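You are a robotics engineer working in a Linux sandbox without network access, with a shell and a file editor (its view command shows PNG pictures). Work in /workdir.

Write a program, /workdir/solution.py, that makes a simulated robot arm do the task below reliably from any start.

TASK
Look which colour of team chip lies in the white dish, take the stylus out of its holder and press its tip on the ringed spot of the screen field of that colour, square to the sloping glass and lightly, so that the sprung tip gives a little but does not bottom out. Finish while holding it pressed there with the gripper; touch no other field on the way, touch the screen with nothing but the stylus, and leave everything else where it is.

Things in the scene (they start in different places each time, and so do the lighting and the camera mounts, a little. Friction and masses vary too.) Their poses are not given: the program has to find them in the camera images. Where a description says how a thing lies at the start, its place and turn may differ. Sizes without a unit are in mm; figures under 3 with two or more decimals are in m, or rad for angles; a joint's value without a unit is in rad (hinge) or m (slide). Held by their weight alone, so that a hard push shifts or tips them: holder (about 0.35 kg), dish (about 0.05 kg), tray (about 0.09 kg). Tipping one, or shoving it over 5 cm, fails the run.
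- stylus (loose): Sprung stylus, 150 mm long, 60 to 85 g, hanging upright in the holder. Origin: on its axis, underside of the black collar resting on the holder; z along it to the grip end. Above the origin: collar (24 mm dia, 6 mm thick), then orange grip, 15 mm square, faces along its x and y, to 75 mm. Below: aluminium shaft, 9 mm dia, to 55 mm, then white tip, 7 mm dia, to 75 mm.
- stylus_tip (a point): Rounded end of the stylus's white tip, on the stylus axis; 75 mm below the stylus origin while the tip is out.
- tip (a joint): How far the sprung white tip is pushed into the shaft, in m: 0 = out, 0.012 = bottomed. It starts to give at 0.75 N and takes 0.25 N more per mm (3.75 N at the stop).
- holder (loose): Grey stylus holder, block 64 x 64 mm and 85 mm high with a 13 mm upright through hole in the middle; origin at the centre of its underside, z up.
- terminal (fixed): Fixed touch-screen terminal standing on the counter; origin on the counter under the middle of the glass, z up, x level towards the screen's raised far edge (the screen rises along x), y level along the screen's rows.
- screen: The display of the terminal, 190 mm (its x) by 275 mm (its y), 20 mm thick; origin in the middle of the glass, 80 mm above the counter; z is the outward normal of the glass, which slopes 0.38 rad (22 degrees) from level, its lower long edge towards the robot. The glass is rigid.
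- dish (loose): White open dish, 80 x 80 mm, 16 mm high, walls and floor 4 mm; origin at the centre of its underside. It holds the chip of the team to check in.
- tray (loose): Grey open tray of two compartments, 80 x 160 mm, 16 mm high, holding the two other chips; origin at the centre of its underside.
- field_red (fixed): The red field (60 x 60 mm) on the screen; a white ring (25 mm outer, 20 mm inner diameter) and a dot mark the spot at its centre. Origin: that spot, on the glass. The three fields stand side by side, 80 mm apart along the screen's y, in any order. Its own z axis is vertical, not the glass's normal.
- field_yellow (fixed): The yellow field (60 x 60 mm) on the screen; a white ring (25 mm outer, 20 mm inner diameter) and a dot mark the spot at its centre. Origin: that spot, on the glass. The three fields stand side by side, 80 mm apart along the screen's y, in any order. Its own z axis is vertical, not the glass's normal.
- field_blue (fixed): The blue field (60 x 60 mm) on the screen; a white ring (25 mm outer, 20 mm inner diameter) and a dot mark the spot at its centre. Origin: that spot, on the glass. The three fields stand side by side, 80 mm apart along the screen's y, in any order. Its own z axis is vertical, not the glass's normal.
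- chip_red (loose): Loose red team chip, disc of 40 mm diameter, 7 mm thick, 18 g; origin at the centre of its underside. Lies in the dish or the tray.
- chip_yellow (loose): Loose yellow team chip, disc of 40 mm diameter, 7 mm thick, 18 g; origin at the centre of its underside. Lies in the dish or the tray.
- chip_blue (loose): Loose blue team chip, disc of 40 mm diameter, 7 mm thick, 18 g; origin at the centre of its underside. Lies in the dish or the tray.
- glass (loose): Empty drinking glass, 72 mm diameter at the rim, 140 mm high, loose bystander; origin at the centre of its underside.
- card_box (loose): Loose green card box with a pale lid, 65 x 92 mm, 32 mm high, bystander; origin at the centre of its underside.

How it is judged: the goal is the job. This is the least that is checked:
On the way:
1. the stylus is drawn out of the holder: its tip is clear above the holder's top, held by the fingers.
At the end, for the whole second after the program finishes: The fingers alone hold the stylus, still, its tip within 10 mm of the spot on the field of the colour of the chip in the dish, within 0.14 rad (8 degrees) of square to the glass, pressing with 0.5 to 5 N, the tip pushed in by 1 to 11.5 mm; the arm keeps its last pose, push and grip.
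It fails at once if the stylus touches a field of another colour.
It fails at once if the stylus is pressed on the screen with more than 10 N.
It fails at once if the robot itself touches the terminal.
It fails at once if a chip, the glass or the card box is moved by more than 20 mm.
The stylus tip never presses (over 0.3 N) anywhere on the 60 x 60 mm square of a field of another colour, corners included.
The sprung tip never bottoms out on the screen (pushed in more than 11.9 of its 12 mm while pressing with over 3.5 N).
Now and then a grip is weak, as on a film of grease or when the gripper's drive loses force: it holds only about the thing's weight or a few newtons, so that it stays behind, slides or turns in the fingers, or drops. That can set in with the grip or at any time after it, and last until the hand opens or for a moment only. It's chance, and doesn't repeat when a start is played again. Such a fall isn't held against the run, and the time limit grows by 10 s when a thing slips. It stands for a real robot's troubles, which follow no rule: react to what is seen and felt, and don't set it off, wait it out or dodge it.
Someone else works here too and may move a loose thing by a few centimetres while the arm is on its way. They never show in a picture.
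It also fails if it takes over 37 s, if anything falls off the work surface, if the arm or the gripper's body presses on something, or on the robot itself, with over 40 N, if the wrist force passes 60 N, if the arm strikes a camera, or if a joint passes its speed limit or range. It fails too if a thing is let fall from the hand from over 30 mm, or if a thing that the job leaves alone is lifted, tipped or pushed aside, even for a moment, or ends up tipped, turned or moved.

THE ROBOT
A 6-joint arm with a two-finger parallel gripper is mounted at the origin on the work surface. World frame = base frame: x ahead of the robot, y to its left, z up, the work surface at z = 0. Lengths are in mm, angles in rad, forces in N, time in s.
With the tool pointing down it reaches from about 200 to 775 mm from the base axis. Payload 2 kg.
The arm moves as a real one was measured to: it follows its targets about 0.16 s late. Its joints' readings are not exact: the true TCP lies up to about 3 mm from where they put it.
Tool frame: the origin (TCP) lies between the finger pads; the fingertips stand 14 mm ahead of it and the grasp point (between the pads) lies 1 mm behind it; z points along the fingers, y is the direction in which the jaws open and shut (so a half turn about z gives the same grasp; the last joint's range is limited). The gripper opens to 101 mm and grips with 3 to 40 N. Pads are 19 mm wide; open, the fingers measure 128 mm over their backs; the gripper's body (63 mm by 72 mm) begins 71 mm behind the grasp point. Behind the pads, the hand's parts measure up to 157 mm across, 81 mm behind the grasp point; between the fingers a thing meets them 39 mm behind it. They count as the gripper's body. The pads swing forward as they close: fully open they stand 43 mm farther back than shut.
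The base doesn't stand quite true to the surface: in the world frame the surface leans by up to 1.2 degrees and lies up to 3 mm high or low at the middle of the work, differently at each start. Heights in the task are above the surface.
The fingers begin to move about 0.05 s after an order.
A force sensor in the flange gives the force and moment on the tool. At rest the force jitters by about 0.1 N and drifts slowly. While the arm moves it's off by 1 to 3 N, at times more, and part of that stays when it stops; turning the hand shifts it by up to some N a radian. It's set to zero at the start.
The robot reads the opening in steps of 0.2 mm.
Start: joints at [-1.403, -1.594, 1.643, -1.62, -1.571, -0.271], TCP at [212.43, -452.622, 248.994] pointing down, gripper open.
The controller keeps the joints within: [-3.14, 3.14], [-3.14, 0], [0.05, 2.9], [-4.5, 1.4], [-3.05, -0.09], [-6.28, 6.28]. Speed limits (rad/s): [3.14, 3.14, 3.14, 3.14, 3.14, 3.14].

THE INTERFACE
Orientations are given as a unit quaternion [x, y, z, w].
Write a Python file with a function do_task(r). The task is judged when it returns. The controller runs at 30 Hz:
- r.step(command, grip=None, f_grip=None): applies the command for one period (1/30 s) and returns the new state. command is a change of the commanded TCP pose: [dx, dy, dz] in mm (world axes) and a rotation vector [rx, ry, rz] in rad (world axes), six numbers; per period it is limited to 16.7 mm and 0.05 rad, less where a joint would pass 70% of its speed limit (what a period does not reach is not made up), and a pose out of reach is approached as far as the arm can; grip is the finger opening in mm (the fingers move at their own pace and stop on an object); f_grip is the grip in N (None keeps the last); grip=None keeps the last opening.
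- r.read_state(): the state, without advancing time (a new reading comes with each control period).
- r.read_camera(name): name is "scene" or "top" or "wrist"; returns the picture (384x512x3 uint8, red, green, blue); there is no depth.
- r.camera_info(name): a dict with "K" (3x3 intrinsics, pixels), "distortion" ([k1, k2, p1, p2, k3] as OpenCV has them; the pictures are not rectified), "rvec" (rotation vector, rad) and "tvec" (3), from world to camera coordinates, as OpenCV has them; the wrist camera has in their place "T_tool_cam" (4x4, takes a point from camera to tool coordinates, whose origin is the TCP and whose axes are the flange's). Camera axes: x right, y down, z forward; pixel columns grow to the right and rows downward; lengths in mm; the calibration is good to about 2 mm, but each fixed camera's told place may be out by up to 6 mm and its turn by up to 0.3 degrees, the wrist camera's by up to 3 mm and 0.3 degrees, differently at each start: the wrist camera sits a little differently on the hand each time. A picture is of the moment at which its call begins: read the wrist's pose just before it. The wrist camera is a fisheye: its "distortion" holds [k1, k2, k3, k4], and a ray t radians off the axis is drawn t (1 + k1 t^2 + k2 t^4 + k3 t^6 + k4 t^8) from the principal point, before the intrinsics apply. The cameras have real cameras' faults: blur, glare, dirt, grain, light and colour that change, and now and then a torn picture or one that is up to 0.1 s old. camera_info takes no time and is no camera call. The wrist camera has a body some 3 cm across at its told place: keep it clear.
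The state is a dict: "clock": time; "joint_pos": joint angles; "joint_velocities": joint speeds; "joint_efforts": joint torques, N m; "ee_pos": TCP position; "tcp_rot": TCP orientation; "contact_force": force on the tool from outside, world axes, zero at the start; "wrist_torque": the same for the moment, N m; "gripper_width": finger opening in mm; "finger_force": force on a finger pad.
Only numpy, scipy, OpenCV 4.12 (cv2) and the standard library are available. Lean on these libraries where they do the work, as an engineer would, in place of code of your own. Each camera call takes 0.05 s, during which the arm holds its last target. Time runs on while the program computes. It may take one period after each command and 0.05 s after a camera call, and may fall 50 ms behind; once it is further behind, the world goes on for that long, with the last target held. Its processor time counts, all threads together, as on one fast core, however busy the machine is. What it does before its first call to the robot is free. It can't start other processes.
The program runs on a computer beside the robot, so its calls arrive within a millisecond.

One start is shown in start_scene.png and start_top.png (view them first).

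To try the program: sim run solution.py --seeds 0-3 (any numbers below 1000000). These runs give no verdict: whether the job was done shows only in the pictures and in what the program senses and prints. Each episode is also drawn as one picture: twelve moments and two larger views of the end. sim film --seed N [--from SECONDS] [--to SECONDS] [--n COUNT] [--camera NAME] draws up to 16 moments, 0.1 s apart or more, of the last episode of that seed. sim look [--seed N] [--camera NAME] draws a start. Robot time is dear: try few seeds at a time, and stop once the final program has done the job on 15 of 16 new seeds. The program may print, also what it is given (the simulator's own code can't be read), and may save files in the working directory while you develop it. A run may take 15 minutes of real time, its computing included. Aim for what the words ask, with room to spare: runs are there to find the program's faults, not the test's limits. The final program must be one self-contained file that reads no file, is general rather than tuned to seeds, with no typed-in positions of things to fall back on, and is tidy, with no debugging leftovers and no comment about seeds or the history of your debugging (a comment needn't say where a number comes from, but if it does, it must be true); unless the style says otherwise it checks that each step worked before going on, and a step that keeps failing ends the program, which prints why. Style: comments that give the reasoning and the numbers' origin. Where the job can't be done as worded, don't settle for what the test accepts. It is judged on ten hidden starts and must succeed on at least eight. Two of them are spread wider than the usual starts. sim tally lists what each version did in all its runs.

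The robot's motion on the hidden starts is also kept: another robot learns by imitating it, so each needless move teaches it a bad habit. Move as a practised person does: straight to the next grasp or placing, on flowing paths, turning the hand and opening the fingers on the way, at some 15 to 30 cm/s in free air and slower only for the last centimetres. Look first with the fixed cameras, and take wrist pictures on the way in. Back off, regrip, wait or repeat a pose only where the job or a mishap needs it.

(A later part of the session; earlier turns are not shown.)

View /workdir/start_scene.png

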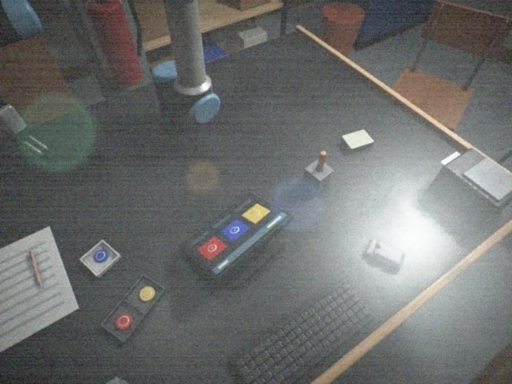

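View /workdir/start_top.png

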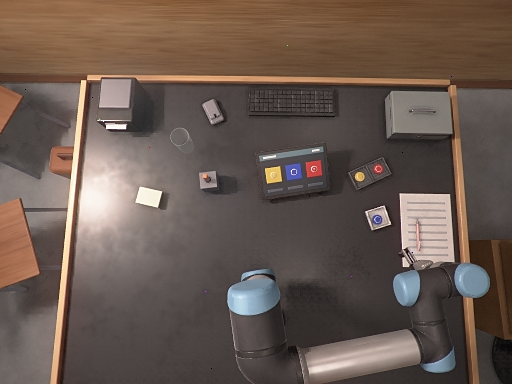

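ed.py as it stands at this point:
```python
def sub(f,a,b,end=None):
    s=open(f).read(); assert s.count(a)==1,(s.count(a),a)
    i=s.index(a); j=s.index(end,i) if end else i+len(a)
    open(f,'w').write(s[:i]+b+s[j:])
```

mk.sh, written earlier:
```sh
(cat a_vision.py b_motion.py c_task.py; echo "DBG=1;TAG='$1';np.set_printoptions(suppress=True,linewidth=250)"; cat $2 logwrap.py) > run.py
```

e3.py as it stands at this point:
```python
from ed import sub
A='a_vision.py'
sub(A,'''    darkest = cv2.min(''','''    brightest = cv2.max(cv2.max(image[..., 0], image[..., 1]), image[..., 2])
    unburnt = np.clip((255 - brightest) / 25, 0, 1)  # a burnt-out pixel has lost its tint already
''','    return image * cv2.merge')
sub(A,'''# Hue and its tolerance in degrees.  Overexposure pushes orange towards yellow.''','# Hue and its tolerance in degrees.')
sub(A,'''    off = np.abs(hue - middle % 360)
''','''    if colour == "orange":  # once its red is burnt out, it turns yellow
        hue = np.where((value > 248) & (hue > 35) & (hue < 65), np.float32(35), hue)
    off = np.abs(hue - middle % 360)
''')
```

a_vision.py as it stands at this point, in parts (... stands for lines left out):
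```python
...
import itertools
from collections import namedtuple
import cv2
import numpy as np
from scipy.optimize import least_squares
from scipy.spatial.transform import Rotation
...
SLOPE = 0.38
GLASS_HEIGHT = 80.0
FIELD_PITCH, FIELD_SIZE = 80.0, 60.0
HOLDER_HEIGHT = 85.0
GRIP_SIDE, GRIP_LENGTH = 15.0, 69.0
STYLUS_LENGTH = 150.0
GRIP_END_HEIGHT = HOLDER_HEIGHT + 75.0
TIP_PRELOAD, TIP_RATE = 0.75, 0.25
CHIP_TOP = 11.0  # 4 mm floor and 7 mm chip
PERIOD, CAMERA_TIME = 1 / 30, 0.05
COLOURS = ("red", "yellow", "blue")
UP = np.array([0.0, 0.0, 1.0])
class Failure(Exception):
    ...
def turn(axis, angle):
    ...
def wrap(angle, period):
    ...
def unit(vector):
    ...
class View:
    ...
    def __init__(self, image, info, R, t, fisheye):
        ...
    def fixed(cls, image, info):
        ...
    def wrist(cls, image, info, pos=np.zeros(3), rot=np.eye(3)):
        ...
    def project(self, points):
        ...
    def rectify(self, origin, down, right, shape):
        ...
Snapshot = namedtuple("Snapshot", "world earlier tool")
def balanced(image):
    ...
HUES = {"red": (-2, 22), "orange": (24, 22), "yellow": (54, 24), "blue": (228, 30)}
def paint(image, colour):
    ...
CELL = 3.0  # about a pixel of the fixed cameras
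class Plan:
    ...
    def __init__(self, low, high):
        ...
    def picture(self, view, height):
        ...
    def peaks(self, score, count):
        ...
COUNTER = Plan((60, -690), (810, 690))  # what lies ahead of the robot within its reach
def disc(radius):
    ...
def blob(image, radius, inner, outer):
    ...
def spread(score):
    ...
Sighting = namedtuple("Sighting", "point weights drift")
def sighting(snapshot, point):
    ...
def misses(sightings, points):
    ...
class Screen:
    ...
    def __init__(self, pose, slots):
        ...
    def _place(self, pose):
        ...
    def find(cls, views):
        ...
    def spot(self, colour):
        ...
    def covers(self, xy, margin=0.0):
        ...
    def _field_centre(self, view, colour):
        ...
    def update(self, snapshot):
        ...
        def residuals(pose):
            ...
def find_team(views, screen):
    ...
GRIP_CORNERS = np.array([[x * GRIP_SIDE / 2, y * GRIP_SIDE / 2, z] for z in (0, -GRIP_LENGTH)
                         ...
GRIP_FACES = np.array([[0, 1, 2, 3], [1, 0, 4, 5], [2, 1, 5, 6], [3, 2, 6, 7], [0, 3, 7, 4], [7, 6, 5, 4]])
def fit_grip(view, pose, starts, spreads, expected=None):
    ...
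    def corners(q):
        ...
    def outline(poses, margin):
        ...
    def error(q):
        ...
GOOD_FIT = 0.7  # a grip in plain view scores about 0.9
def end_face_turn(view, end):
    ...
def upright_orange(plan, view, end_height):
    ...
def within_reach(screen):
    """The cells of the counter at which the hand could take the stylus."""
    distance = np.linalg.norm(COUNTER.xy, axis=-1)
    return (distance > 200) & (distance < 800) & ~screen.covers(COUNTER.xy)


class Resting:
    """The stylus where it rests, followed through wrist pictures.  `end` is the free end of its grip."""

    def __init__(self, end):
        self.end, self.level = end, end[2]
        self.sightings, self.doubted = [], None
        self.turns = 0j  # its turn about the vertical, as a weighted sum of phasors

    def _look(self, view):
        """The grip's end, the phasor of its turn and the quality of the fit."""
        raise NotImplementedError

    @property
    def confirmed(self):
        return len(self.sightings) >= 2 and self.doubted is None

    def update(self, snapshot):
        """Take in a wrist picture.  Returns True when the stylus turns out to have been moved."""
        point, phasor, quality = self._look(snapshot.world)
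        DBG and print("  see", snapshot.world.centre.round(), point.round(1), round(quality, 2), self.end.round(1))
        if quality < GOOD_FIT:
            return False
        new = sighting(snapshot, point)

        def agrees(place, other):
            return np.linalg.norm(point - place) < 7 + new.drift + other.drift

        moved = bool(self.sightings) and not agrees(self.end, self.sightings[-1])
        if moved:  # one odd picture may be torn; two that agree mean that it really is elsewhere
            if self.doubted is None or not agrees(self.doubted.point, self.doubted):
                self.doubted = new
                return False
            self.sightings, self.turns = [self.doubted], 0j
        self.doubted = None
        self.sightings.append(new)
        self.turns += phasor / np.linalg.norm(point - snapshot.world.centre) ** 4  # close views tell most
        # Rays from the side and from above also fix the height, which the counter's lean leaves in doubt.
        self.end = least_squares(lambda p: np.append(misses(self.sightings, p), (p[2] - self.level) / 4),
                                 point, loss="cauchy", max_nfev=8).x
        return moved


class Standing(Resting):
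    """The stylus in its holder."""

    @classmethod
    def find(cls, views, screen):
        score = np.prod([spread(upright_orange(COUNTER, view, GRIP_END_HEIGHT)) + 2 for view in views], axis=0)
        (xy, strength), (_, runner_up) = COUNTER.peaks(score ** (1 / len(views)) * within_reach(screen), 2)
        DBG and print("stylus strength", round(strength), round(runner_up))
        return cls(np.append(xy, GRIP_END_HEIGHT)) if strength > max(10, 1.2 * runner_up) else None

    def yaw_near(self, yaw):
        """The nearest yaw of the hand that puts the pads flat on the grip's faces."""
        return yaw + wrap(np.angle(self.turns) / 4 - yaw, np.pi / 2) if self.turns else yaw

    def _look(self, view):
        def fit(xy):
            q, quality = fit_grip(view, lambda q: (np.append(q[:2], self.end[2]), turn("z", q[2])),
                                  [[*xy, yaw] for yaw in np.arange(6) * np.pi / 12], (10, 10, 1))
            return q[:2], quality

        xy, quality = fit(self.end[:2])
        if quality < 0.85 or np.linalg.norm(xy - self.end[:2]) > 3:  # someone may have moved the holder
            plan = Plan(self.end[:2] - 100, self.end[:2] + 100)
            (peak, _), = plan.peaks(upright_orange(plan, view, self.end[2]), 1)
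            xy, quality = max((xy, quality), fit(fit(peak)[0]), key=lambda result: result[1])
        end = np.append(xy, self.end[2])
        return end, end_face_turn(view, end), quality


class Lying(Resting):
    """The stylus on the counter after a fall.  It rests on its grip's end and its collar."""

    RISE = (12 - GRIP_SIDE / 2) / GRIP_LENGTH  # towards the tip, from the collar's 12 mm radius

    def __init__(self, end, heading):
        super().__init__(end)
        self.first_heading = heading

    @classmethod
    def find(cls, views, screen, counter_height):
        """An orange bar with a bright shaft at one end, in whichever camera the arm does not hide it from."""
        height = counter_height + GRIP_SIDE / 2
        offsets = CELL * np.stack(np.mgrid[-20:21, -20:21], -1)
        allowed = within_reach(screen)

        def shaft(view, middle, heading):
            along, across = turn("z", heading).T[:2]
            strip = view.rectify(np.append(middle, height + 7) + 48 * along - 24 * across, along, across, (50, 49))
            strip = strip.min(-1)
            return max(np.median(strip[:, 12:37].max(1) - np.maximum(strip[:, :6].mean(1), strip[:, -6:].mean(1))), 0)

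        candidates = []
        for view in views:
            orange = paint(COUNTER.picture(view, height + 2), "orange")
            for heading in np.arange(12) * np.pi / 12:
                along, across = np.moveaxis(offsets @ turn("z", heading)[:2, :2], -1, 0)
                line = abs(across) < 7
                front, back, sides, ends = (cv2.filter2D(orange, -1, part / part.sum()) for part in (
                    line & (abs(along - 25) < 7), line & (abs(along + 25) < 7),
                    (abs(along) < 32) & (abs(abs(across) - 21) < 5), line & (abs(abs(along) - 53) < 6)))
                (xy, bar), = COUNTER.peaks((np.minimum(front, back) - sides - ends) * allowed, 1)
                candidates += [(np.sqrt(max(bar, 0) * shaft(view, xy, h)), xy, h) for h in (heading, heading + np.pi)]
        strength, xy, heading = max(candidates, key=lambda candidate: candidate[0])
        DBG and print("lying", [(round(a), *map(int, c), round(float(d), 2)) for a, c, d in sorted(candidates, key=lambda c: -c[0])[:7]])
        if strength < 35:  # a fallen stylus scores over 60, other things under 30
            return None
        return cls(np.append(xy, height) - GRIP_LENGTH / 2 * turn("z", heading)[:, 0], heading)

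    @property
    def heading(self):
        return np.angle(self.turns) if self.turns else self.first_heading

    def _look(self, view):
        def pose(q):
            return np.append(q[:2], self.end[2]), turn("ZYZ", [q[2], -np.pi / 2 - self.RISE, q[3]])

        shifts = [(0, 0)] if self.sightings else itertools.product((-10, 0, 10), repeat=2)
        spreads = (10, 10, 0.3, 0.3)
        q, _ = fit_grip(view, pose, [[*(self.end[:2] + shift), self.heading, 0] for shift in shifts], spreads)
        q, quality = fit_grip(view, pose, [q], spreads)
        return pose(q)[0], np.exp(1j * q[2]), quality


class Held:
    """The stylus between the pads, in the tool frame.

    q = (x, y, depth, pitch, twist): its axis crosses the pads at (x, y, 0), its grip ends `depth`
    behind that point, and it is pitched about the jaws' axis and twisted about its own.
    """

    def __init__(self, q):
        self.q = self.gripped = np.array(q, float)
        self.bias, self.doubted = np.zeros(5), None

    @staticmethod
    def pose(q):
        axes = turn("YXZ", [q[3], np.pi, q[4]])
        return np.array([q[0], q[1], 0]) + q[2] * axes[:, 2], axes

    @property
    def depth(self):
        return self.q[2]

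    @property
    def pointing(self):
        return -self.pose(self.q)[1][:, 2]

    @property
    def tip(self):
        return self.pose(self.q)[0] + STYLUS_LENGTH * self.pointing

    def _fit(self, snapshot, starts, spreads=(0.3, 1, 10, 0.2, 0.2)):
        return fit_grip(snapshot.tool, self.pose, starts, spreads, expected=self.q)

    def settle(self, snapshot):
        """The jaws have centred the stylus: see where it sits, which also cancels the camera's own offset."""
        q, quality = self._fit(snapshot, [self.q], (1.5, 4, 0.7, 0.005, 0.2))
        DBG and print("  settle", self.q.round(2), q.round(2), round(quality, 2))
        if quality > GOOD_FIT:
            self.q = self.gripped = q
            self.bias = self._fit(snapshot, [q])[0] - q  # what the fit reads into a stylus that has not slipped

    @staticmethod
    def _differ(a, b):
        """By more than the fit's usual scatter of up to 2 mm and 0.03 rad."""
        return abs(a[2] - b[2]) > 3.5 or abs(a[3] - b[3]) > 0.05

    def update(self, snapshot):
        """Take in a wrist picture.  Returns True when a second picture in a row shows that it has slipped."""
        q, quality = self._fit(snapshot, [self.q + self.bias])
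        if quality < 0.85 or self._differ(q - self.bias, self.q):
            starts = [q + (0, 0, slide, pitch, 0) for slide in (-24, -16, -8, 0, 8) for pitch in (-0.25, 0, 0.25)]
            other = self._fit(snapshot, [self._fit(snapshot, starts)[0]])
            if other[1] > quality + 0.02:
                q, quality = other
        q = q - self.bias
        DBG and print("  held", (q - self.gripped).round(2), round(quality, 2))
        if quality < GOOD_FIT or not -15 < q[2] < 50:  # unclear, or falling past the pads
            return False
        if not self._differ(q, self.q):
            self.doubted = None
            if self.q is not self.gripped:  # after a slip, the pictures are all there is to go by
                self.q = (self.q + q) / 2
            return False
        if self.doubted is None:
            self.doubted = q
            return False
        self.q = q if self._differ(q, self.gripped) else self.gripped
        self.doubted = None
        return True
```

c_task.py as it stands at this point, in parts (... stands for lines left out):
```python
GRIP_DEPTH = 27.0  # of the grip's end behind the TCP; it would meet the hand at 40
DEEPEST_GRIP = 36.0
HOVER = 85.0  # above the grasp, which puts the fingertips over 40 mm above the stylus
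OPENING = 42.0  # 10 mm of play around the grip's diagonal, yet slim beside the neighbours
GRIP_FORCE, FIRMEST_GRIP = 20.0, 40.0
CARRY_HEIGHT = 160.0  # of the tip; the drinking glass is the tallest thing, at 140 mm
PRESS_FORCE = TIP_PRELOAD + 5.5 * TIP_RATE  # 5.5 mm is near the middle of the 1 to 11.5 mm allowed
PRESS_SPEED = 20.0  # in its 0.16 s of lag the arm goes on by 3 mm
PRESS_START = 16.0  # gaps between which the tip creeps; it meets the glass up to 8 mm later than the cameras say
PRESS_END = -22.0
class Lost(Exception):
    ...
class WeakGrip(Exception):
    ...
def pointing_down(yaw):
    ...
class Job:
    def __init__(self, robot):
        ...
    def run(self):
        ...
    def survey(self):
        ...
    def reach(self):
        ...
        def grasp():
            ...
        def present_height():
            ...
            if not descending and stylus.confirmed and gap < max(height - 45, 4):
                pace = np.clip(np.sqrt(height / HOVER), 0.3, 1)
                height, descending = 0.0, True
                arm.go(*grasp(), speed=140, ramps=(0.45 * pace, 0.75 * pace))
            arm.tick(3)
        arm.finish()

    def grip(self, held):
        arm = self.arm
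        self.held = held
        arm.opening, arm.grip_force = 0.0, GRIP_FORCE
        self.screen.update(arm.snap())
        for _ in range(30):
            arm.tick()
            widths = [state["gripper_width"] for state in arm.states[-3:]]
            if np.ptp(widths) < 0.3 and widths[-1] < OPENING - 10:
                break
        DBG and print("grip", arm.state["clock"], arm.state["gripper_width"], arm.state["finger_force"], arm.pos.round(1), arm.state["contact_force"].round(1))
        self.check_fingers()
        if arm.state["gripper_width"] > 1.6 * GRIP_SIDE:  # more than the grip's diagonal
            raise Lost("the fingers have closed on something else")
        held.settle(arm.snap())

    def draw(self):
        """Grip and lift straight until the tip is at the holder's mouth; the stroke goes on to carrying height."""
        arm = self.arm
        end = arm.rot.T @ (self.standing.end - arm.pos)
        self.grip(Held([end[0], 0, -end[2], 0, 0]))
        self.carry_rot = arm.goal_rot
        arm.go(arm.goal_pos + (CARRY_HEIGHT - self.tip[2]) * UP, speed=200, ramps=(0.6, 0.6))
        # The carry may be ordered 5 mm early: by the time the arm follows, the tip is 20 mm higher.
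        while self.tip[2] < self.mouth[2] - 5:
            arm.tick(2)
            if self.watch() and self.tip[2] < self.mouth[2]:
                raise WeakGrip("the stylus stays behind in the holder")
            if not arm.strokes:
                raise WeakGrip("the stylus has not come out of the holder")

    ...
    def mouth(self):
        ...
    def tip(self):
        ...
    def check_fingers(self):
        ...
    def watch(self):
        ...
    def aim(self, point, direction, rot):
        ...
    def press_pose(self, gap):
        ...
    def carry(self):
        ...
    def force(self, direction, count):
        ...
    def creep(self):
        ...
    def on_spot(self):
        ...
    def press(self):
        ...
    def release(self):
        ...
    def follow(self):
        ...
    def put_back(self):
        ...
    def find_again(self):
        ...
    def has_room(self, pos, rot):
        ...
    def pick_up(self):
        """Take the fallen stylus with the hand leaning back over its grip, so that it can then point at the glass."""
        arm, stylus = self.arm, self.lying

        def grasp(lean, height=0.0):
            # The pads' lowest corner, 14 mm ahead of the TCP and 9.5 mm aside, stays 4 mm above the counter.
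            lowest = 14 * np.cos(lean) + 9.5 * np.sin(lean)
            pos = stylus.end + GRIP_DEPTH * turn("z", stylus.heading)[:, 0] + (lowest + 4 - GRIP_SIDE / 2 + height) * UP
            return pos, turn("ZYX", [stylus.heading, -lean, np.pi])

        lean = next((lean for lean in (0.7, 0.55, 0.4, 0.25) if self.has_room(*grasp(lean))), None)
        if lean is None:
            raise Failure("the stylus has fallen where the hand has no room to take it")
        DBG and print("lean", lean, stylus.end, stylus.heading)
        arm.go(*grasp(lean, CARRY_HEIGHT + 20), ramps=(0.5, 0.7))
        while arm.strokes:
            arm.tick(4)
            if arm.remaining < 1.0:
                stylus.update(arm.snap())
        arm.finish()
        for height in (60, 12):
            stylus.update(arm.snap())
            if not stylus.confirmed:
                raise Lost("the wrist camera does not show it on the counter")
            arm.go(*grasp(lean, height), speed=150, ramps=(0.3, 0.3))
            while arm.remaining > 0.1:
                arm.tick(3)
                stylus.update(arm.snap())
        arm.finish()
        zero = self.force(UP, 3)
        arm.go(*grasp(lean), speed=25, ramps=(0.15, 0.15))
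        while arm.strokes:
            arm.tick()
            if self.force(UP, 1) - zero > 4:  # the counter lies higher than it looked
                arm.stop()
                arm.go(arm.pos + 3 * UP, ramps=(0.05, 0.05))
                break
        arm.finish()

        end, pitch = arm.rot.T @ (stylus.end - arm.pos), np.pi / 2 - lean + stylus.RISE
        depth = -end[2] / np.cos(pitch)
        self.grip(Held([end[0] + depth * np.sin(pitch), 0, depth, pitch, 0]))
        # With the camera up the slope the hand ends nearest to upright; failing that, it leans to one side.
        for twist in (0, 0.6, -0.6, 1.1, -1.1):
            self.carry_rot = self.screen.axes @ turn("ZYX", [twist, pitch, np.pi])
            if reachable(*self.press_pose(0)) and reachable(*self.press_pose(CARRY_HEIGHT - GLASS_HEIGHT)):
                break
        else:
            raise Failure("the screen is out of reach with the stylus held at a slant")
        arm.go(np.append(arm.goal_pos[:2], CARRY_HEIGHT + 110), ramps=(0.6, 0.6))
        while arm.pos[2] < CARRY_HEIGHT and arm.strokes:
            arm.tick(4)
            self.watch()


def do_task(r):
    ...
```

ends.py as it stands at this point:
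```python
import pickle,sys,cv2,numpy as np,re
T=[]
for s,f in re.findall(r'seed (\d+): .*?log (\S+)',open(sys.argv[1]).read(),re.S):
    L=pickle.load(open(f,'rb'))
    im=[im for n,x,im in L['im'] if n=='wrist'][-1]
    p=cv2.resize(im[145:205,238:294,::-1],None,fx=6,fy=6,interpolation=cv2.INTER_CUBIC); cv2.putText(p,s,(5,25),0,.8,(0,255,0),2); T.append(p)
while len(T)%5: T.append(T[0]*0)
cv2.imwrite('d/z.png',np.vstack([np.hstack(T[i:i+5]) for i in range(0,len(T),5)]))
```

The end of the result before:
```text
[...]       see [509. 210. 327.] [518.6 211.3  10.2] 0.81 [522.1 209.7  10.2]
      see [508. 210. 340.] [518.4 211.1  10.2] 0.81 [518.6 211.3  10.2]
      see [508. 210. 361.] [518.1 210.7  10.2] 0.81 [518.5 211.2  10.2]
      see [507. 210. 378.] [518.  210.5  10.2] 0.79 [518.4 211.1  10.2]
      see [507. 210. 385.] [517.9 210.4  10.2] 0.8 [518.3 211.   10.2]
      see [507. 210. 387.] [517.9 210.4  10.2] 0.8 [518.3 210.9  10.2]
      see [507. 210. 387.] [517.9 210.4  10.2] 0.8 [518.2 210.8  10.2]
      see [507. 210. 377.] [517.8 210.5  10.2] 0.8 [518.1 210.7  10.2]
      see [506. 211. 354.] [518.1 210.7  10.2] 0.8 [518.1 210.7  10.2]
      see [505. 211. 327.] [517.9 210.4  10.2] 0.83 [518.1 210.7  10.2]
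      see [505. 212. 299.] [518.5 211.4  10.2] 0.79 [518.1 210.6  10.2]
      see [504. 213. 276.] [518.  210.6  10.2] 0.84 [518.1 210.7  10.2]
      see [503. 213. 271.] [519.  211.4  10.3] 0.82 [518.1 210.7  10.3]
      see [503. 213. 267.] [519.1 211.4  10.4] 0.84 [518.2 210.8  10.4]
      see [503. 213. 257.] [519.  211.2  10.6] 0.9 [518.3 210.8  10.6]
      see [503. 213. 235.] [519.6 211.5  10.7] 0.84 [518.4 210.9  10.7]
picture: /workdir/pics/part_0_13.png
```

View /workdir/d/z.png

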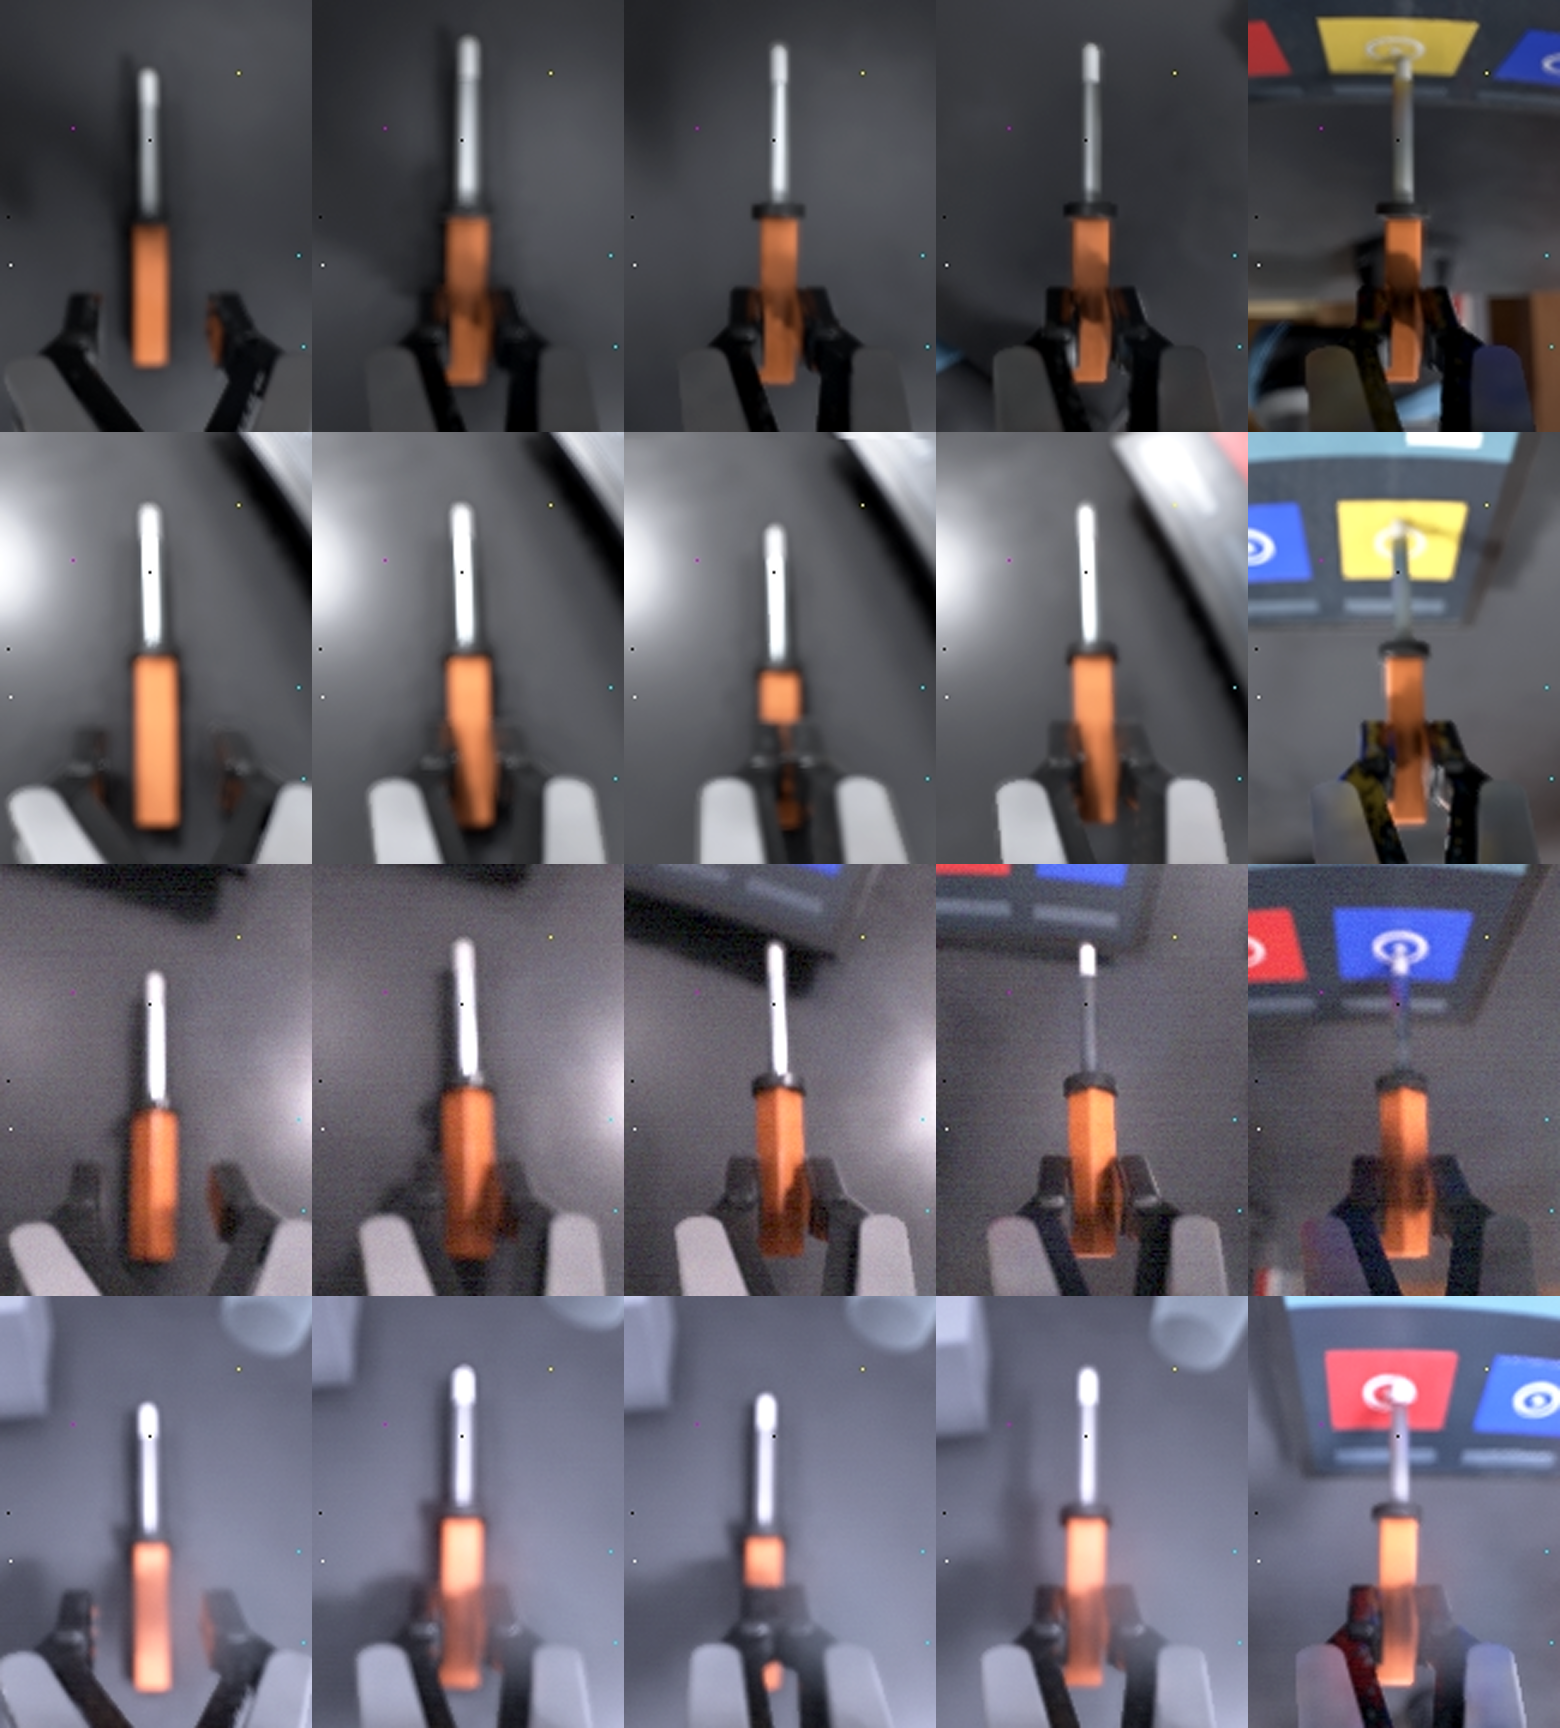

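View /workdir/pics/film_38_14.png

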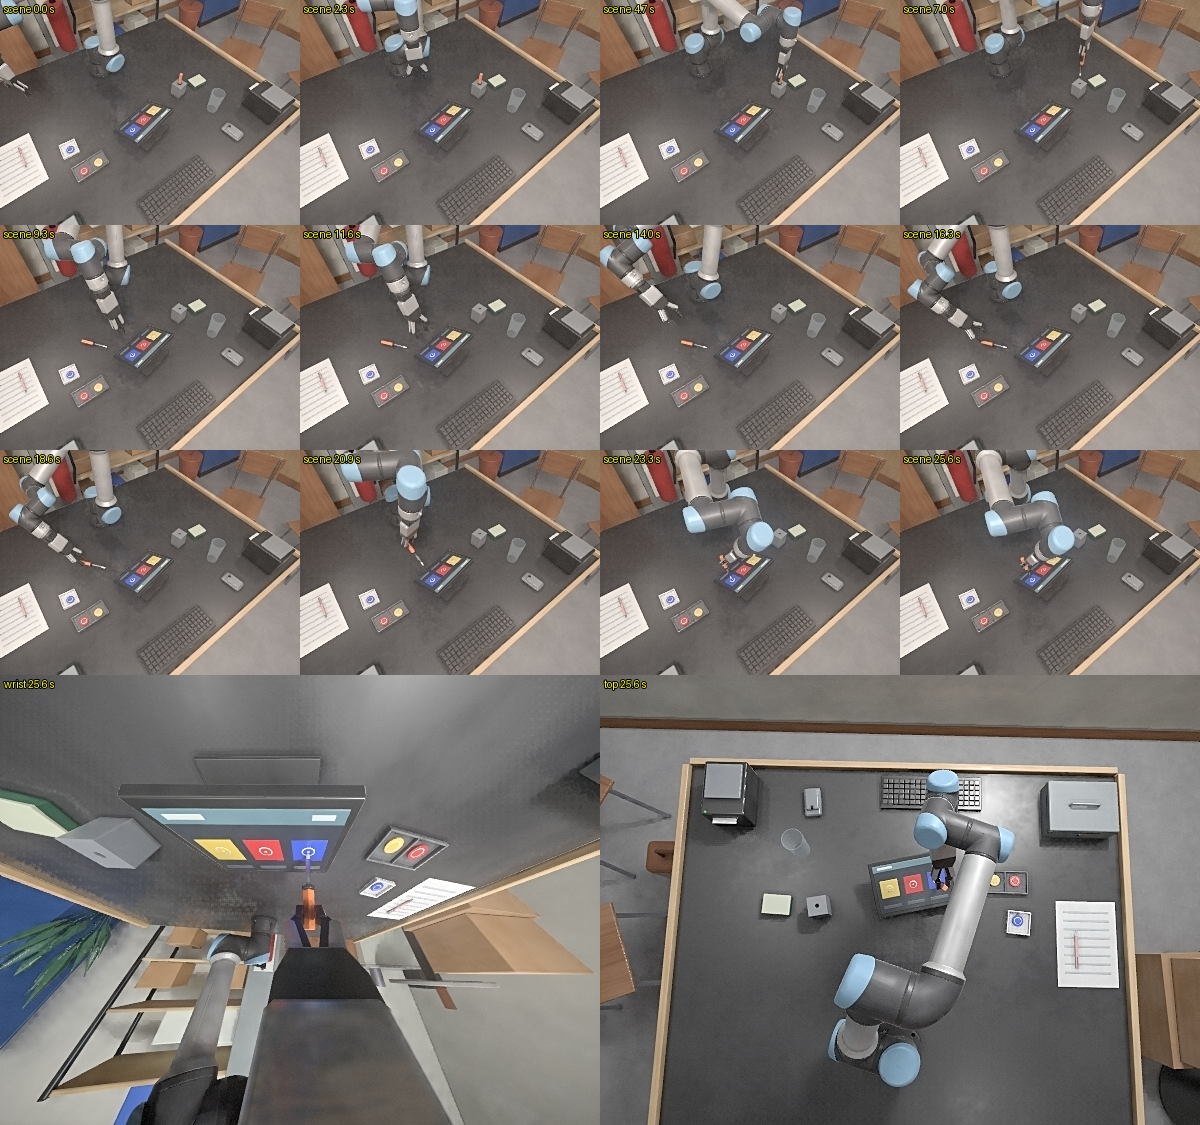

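```bash
cd /workdir; cat > e6.py <<'E'
from ed import sub
A='a_vision.py'; C='c_task.py'
sub(A,'    q = (x, y, depth, pitch, twist): its axis','''    q = (x, y, depth, pitch, twist): its axis passes the pads at (x, y, ahead), its grip ends `depth`
    behind that point, and it is pitched about the jaws' axis and twisted about its own.
    """

    def __init__(self, end, pitch=0.0):
        pointing = turn("y", pitch)[:, 2]
        depth = -end @ pointing
        x, _, self.ahead = end + depth * pointing
        self.q = self.gripped = np.array([x, 0, depth, pitch, 0])
        self.bias, self.doubted = np.zeros(5), None
        # Held at a slant, the grip lies across the camera's view, and a change of pitch does not show.
        self.pitches = (0,) if pitch else (-0.25, 0, 0.25)
        self.spreads = (0.3, 1, 10, 0.002 if pitch else 0.2, 0.2)

    def pose(self, q):
        axes = turn("YXZ", [q[3], np.pi, q[4]])
        return np.array([q[0], q[1], self.ahead]) + q[2] * axes[:, 2], axes

''','    @property\n    def depth')
sub(A,'''spreads=(0.3, 1, 10, 0.2, 0.2)):
        return fit_grip(snapshot.tool, self.pose, starts, spreads,''','''spreads=None):
        return fit_grip(snapshot.tool, self.pose, starts, spreads or self.spreads,''')
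sub(A,'for pitch in (-0.25, 0, 0.25)]','for pitch in self.pitches]')
sub(A,'''    RISE = (12 - GRIP_SIDE / 2) / GRIP_LENGTH  # towards the tip, from the collar's 12 mm radius

''','')
sub(A,'''    @property
    def heading(self):''','''    @staticmethod
    def rise(width=GRIP_SIDE):
        """Its slope towards the tip.  The collar is 24 mm across, and the grip is as high as it is wide."""
        return (24 - max(width, GRIP_SIDE)) / 2 / GRIP_LENGTH

    @property
    def heading(self):''')
sub(A,'self.RISE','self.rise()')
sub(C,'''    def grip(self, held):
        arm = self.arm
        self.held = held
''','''    def grip(self):
        arm = self.arm
''')
sub(C,'''        held.settle(arm.snap())
''','''
    def take(self, stylus, pitch=0.0):
        self.held = Held(self.arm.rot.T @ (stylus.end - self.arm.pos), pitch)
        self.held.settle(self.arm.snap())
''')
sub(C,'''        end = arm.rot.T @ (self.standing.end - arm.pos)
        self.grip(Held([end[0], 0, -end[2], 0, 0]))
''','''        self.grip()
        self.take(self.standing)
''')
sub(C,'''            if self.watch() and self.tip[2] < self.mouth[2]:
                raise WeakGrip("the stylus stays behind in the holder")
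''','''            failing = self.watch() or arm.state["finger_force"] < GRIP_FORCE / 4
            if failing and self.tip[2] < self.mouth[2] - 20:  # still time to stop with the tip in the hole
                raise WeakGrip("the fingers do not hold the stylus firmly")
''')
sub(C,'''        end, pitch = arm.rot.T @''','''        self.grip()
        pitch = np.pi / 2 - lean + stylus.rise(arm.state["gripper_width"])
        self.take(stylus, pitch)
        arm.grip_force = FIRMEST_GRIP  # only a corner of each pad holds it
''','        # With the camera up')
sub(C,'stays 4 mm above the counter.','stays 2.5 mm above the counter.')
sub(C,'''            pos = stylus.end + GRIP_DEPTH * turn("z", stylus.heading)[:, 0] + (lowest + 4 - GRIP_SIDE / 2 + height) * UP
''','''            pos = stylus.end + GRIP_DEPTH * turn("z", stylus.heading)[:, 0]
            pos[2] += height + lowest + 2.5 - GRIP_SIDE / 2
''')
sub(C,'''        arm.go(*grasp(lean, CARRY_HEIGHT + 20), ramps=(0.5, 0.7))
''','''        near = np.linalg.norm(arm.pos[:2] - grasp(lean)[0][:2]) < 25 and arm.pos[2] < CARRY_HEIGHT
        arm.go(*grasp(lean, 60 if near else CARRY_HEIGHT + 20), ramps=(0.5, 0.7))
''')
sub('inj.py',"    class W:","""    if mode=='moved':
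        look,find=Standing._look,Standing.find.__func__; off=np.array([22.,-25,0])
        def _look(self,view):
            if view.centre[2]<delay: Standing._look=look; print('INJECT moved now'); return look(self,view)
            self.end=self.end-off; e,p,q=look(self,view); self.end=self.end+off; return e+off,p,q
        def f(cls,*a):
            s=find(cls,*a); s.end=s.end+off; return s
        Standing._look=_look; Standing.find=classmethod(f)
    class W:""")
E
python3 e6.py; (echo "PLAN={811:('drop',1.7),2555:('drop',2.1),36:('drop',2.9),2524:('moved',330),3556:('blip',1.6)}"; cat inj.py) > i.py; sh mk.sh Inj3 i.py; sim run run.py --seeds 12-16 > i.log; grep -vE " see |  held " i.log;  awk '/^seed 15: /,/^seed 16: /' i.log | grep -E "see|moved"; sed -i 's/im\[145:205,238:294/im[Y:Y+60,238:294/; s/^    p=cv2/    Y=145 if L["st"][-1][3]["ee_pos"][2]>0 and abs(L["st"][-1][3]["tcp_rot"][2]+0)<9 and len(sys.argv)<3 else 85\n    p=cv2/' ends.py; python3 ends.py i.log 1
```

View /workdir/d/z.png

```text
seed 12: ran (11.08 s, 0.87 s of it while the program computed)
  peaks (forces smoothed over 0.04 s; joint_speed as a share of its limit): {'wrist_N': 1.81, 'joint_speed': 0.29}
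  printed:
    INJECT drop 1.7
    stylus strength 73 10
    yellow [477. -48.  80.] [570. 255. 160.]
    grip 5.325 14.527999999999999 18.503074049949646 [571.8 253.6 134.4] [-0.6 -0.1  1.2]
      settle [-0.18  0.   26.4   0.    0.  ] [-0.43 -0.31 25.69  0.    0.01] 0.96
    INJECT on 6.9917
    Looking for the stylus: the fingers are empty.
    lying [(101, 384, 99, 0.52), (42, 378, 90, 0.52), (23, 381, 99, 0.79), (12, 372, 87, 0.52), (9, 384, 99, 3.4), (8, 381, 99, 3.93), (8, 384, 99, 3.67)]
    Stopped: the stylus has fallen where the hand has no room to take it.
    log /workdir/d/rInj3_811_5146.pkl end 9.7833
seed 13: ran (23.34 s, 0.96 s of it while the program computed)
  peaks (forces smoothed over 0.04 s; joint_speed as a share of its limit): {'wrist_N': 5.02, 'joint_speed': 0.4}
  printed:
    INJECT drop 2.1
    stylus strength 40 8
    yellow [ 635.52493046 -194.31124081   80.        ] [462. 240. 160.]
    grip 5.4583 14.527999999999999 19.17109966278076 [457.3 233.2 133. ] [ 2.9 -2.6  1.4]
      settle [-0.04  0.   27.05  0.    0.  ] [ 0.43  1.43 26.85 -0.    0.05] 0.97
    INJECT on 7.525
    The stylus has slipped in the fingers.
    Looking for the stylus: the fingers are empty.
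    lying [(103, 450, -144, 1.05), (82, 450, -141, 1.05), (39, 450, -144, 4.19), (16, 483, -567, 2.36), (9, 474, -555, 2.88), (9, 453, -141, 3.93), (8, 477, -561, 2.62)]
    lean 0.7 [ 432.75       -173.87787643    8.79288196] 1.0471975511965976
    grip 15.325 13.847 18.360823094844818 [ 447.8 -149.4   20.8] [ 2.4 -3.9  0.9]
      settle [-6.04  0.   27.75  0.94  0.  ] [-6.02  1.19 27.46  0.94 -0.29] 0.93
    [-0.5 -0.7 -0.3 -0.4  0.2  0.   0.4 -0.4 -0.2  0.2  0.2 -0.1  0.3 -0.  -0.2  0.1  0.1  0.4 -0.1  0.3  0.2 -0.5 -0.   0.  -0.   1.   0.5  0.2  1.   1.1  1.6  1.3]
    force 2.56 depth 6.9 True
    log /workdir/d/rInj3_2555_5142.pkl end 22.0417
seed 14: ran (25.32 s, 0.92 s of it while the program computed)
  peaks (forces smoothed over 0.04 s; joint_speed as a share of its limit): {'wrist_N': 6.3, 'joint_speed': 0.48}
  printed:
    INJECT drop 2.9
    stylus strength 70 11
    blue [ 560.66605221 -109.02506392   80.        ] [462. 285. 160.]
    grip 5.625 14.527999999999999 18.76634806394577 [464.7 278.6 131.5] [0.9 0.  1.5]
      settle [-0.19  0.   26.35  0.    0.  ] [ 0.18  0.5  25.41 -0.    0.01] 0.97
    INJECT on 8.525
    Looking for the stylus: the fingers are empty.
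    lying [(72, 306, -249, 0.52), (61, 306, -249, 0.79), (13, 306, -249, 3.93), (9, 306, -249, 3.4), (9, 306, -249, 3.67), (9, 315, -246, 0.79), (8, 315, -246, 3.67)]
    lean 0.7 [ 276.12212357 -266.25          8.2830375 ] 0.5235987755982988
    grip 17.8917 13.847 18.265495598316193 [ 300.8 -254.8   20. ] [0.4 0.8 3.7]
      settle [-6.01  0.   27.75  0.94  0.  ] [-6.2   0.52 27.75  0.94 -0.11] 0.93
    [-0.3 -0.3 -0.4 -0.3 -0.   0.2 -0.1 -0.3  0.1  0.2  0.1  0.1 -0.1  0.2 -0.  -0.2  0.1 -0.9  0.2  0.   0.1  0.2 -0.1  0.1  1.   1.2  1.4  1.2]
    force 2.21 depth 4.2 True
    log /workdir/d/rInj3_36_4947.pkl end 24.025
seed 15: ran (14.79 s, 0.11 s of it while the program computed)
  peaks (forces smoothed over 0.04 s; joint_speed as a share of its limit): {'wrist_N': 2.19, 'joint_speed': 0.25}
  printed:
    INJECT moved 330
    stylus strength 67 7
    red [555.17735854 -26.85390817  80.        ] [529. 395. 160.]
    INJECT moved now
    The holder has been moved.
    grip 7.5083 14.527999999999999 20.910658836364746 [507.1 417.4 135.6] [-1.8 -0.9  1.5]
      settle [-0.01  0.   26.95  0.    0.  ] [-0.56 -2.72 26.51  0.   -0.01] 0.95
    [-0.5 -0.4 -0.3 -0.6 -0.4 -0.1  0.3  0.2  0.2  0.  -0.2  0.1 -0.7 -0.1 -0.1 -0.  -0.3  0.2  0.5  0.3  0.1 -0.2 -0.  -0.2  0.2  0.4  0.  -0.1  0.6  0.4  0.7  0.6  0.  -0.1 -0.2  0.3  0.4  0.2 -0.2 -0.2 -0.5  0.2  0.2  0.1  0.7  1.   1.   1.3  1.7]
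    force 2.5 depth 14.1 True
    log /workdir/d/rInj3_2524_5022.pkl end 13.4417
seed 16: ran (12.24 s, 0.06 s of it while the program computed)
  peaks (forces smoothed over 0.04 s; joint_speed as a share of its limit): {'wrist_N': 2.31, 'joint_speed': 0.29}
  printed:
    INJECT blip 1.6
    stylus strength 59 11
    red [ 503.51380757 -102.35363978   80.        ] [537. 375. 160.]
    grip 5.8417 14.527999999999999 18.067788183689117 [536.9 373.6 133.7] [1.7 0.4 1.4]
      settle [-0.07  0.   26.84  0.    0.  ] [-0.4  -0.41 26.05 -0.   -0.  ] 0.97
    INJECT on 7.3917
    The stylus has slipped in the fingers.
    [ 0.3  0.1 -0.1  0.   0.  -0.  -0.1 -0.2  0.1  0.1  0.   0.7  0.9  1.3  1.6]
    force 2.58 depth -7.7 True
    log /workdir/d/rInj3_3556_5243.pkl end 10.9417
seed 12 drawn, picture: /workdir/pics/film_43_12.png
seed 13 drawn, picture: /workdir/pics/film_43_13.png
seed 14 drawn, picture: /workdir/pics/film_43_14.png
seed 15 drawn, picture: /workdir/pics/film_43_15.png
seed 16 drawn, picture: /workdir/pics/film_43_16.png
5 run
seed 15: ran (14.79 s, 0.11 s of it while the program computed)
    INJECT moved 330
      see [545. 162. 386.] [533.5 398.4 160. ] 0.95 [529. 395. 160.]
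      see [563. 212. 384.] [532.6 395.2 160. ] 0.97 [533.1 395.7 160. ]
      see [584. 263. 383.] [531.9 392.7 160.2] 0.97 [532.6 393.9 160.2]
      see [603. 316. 381.] [529.7 394.1 160.6] 0.96 [532.2 392.3 160.6]
      see [616. 362. 380.] [528.8 393.6 161.4] 0.97 [531.9 391.4 161.4]
      see [623. 390. 375.] [531.5 398.9 162. ] 0.96 [531.5 391.2 162. ]
      see [626. 399. 358.] [528.7 392.8 160.2] 0.89 [529.8 394.8 160.2]
      see [626. 399. 334.] [529.4 392.6 161.7] 0.87 [529.6 392.9 161.7]
    INJECT moved now
      see [626. 399. 313.] [505.9 417.  162.1] 0.84 [529.5 392.6 162.1]
      see [625. 398. 301.] [508.3 420.6 162.1] 0.93 [529.5 392.6 162.1]
    The holder has been moved.
      see [625. 399. 348.] [505.4 419.  159.9] 0.88 [505.4 420.9 159.9]
      see [622. 407. 350.] [504.5 417.9 160.5] 0.96 [505.8 418.8 160.5]
      see [613. 424. 350.] [506.1 417.3 160.4] 0.98 [505.2 418.  160.4]
      see [604. 438. 350.] [506.7 417.3 161.2] 0.99 [506.  417.7 161.2]
      see [598. 445. 345.] [507.1 417.5 162.5] 0.99 [507.1 417.5 162.5]
      see [599. 444. 330.] [507.2 417.5 162.8] 0.98 [507.3 417.4 162.8]
      see [600. 441. 312.] [509.  417.9 162.7] 0.97 [507.1 417.4 162.7]
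seed 16: ran (12.24 s, 0.06 s of it while the program computed)
```

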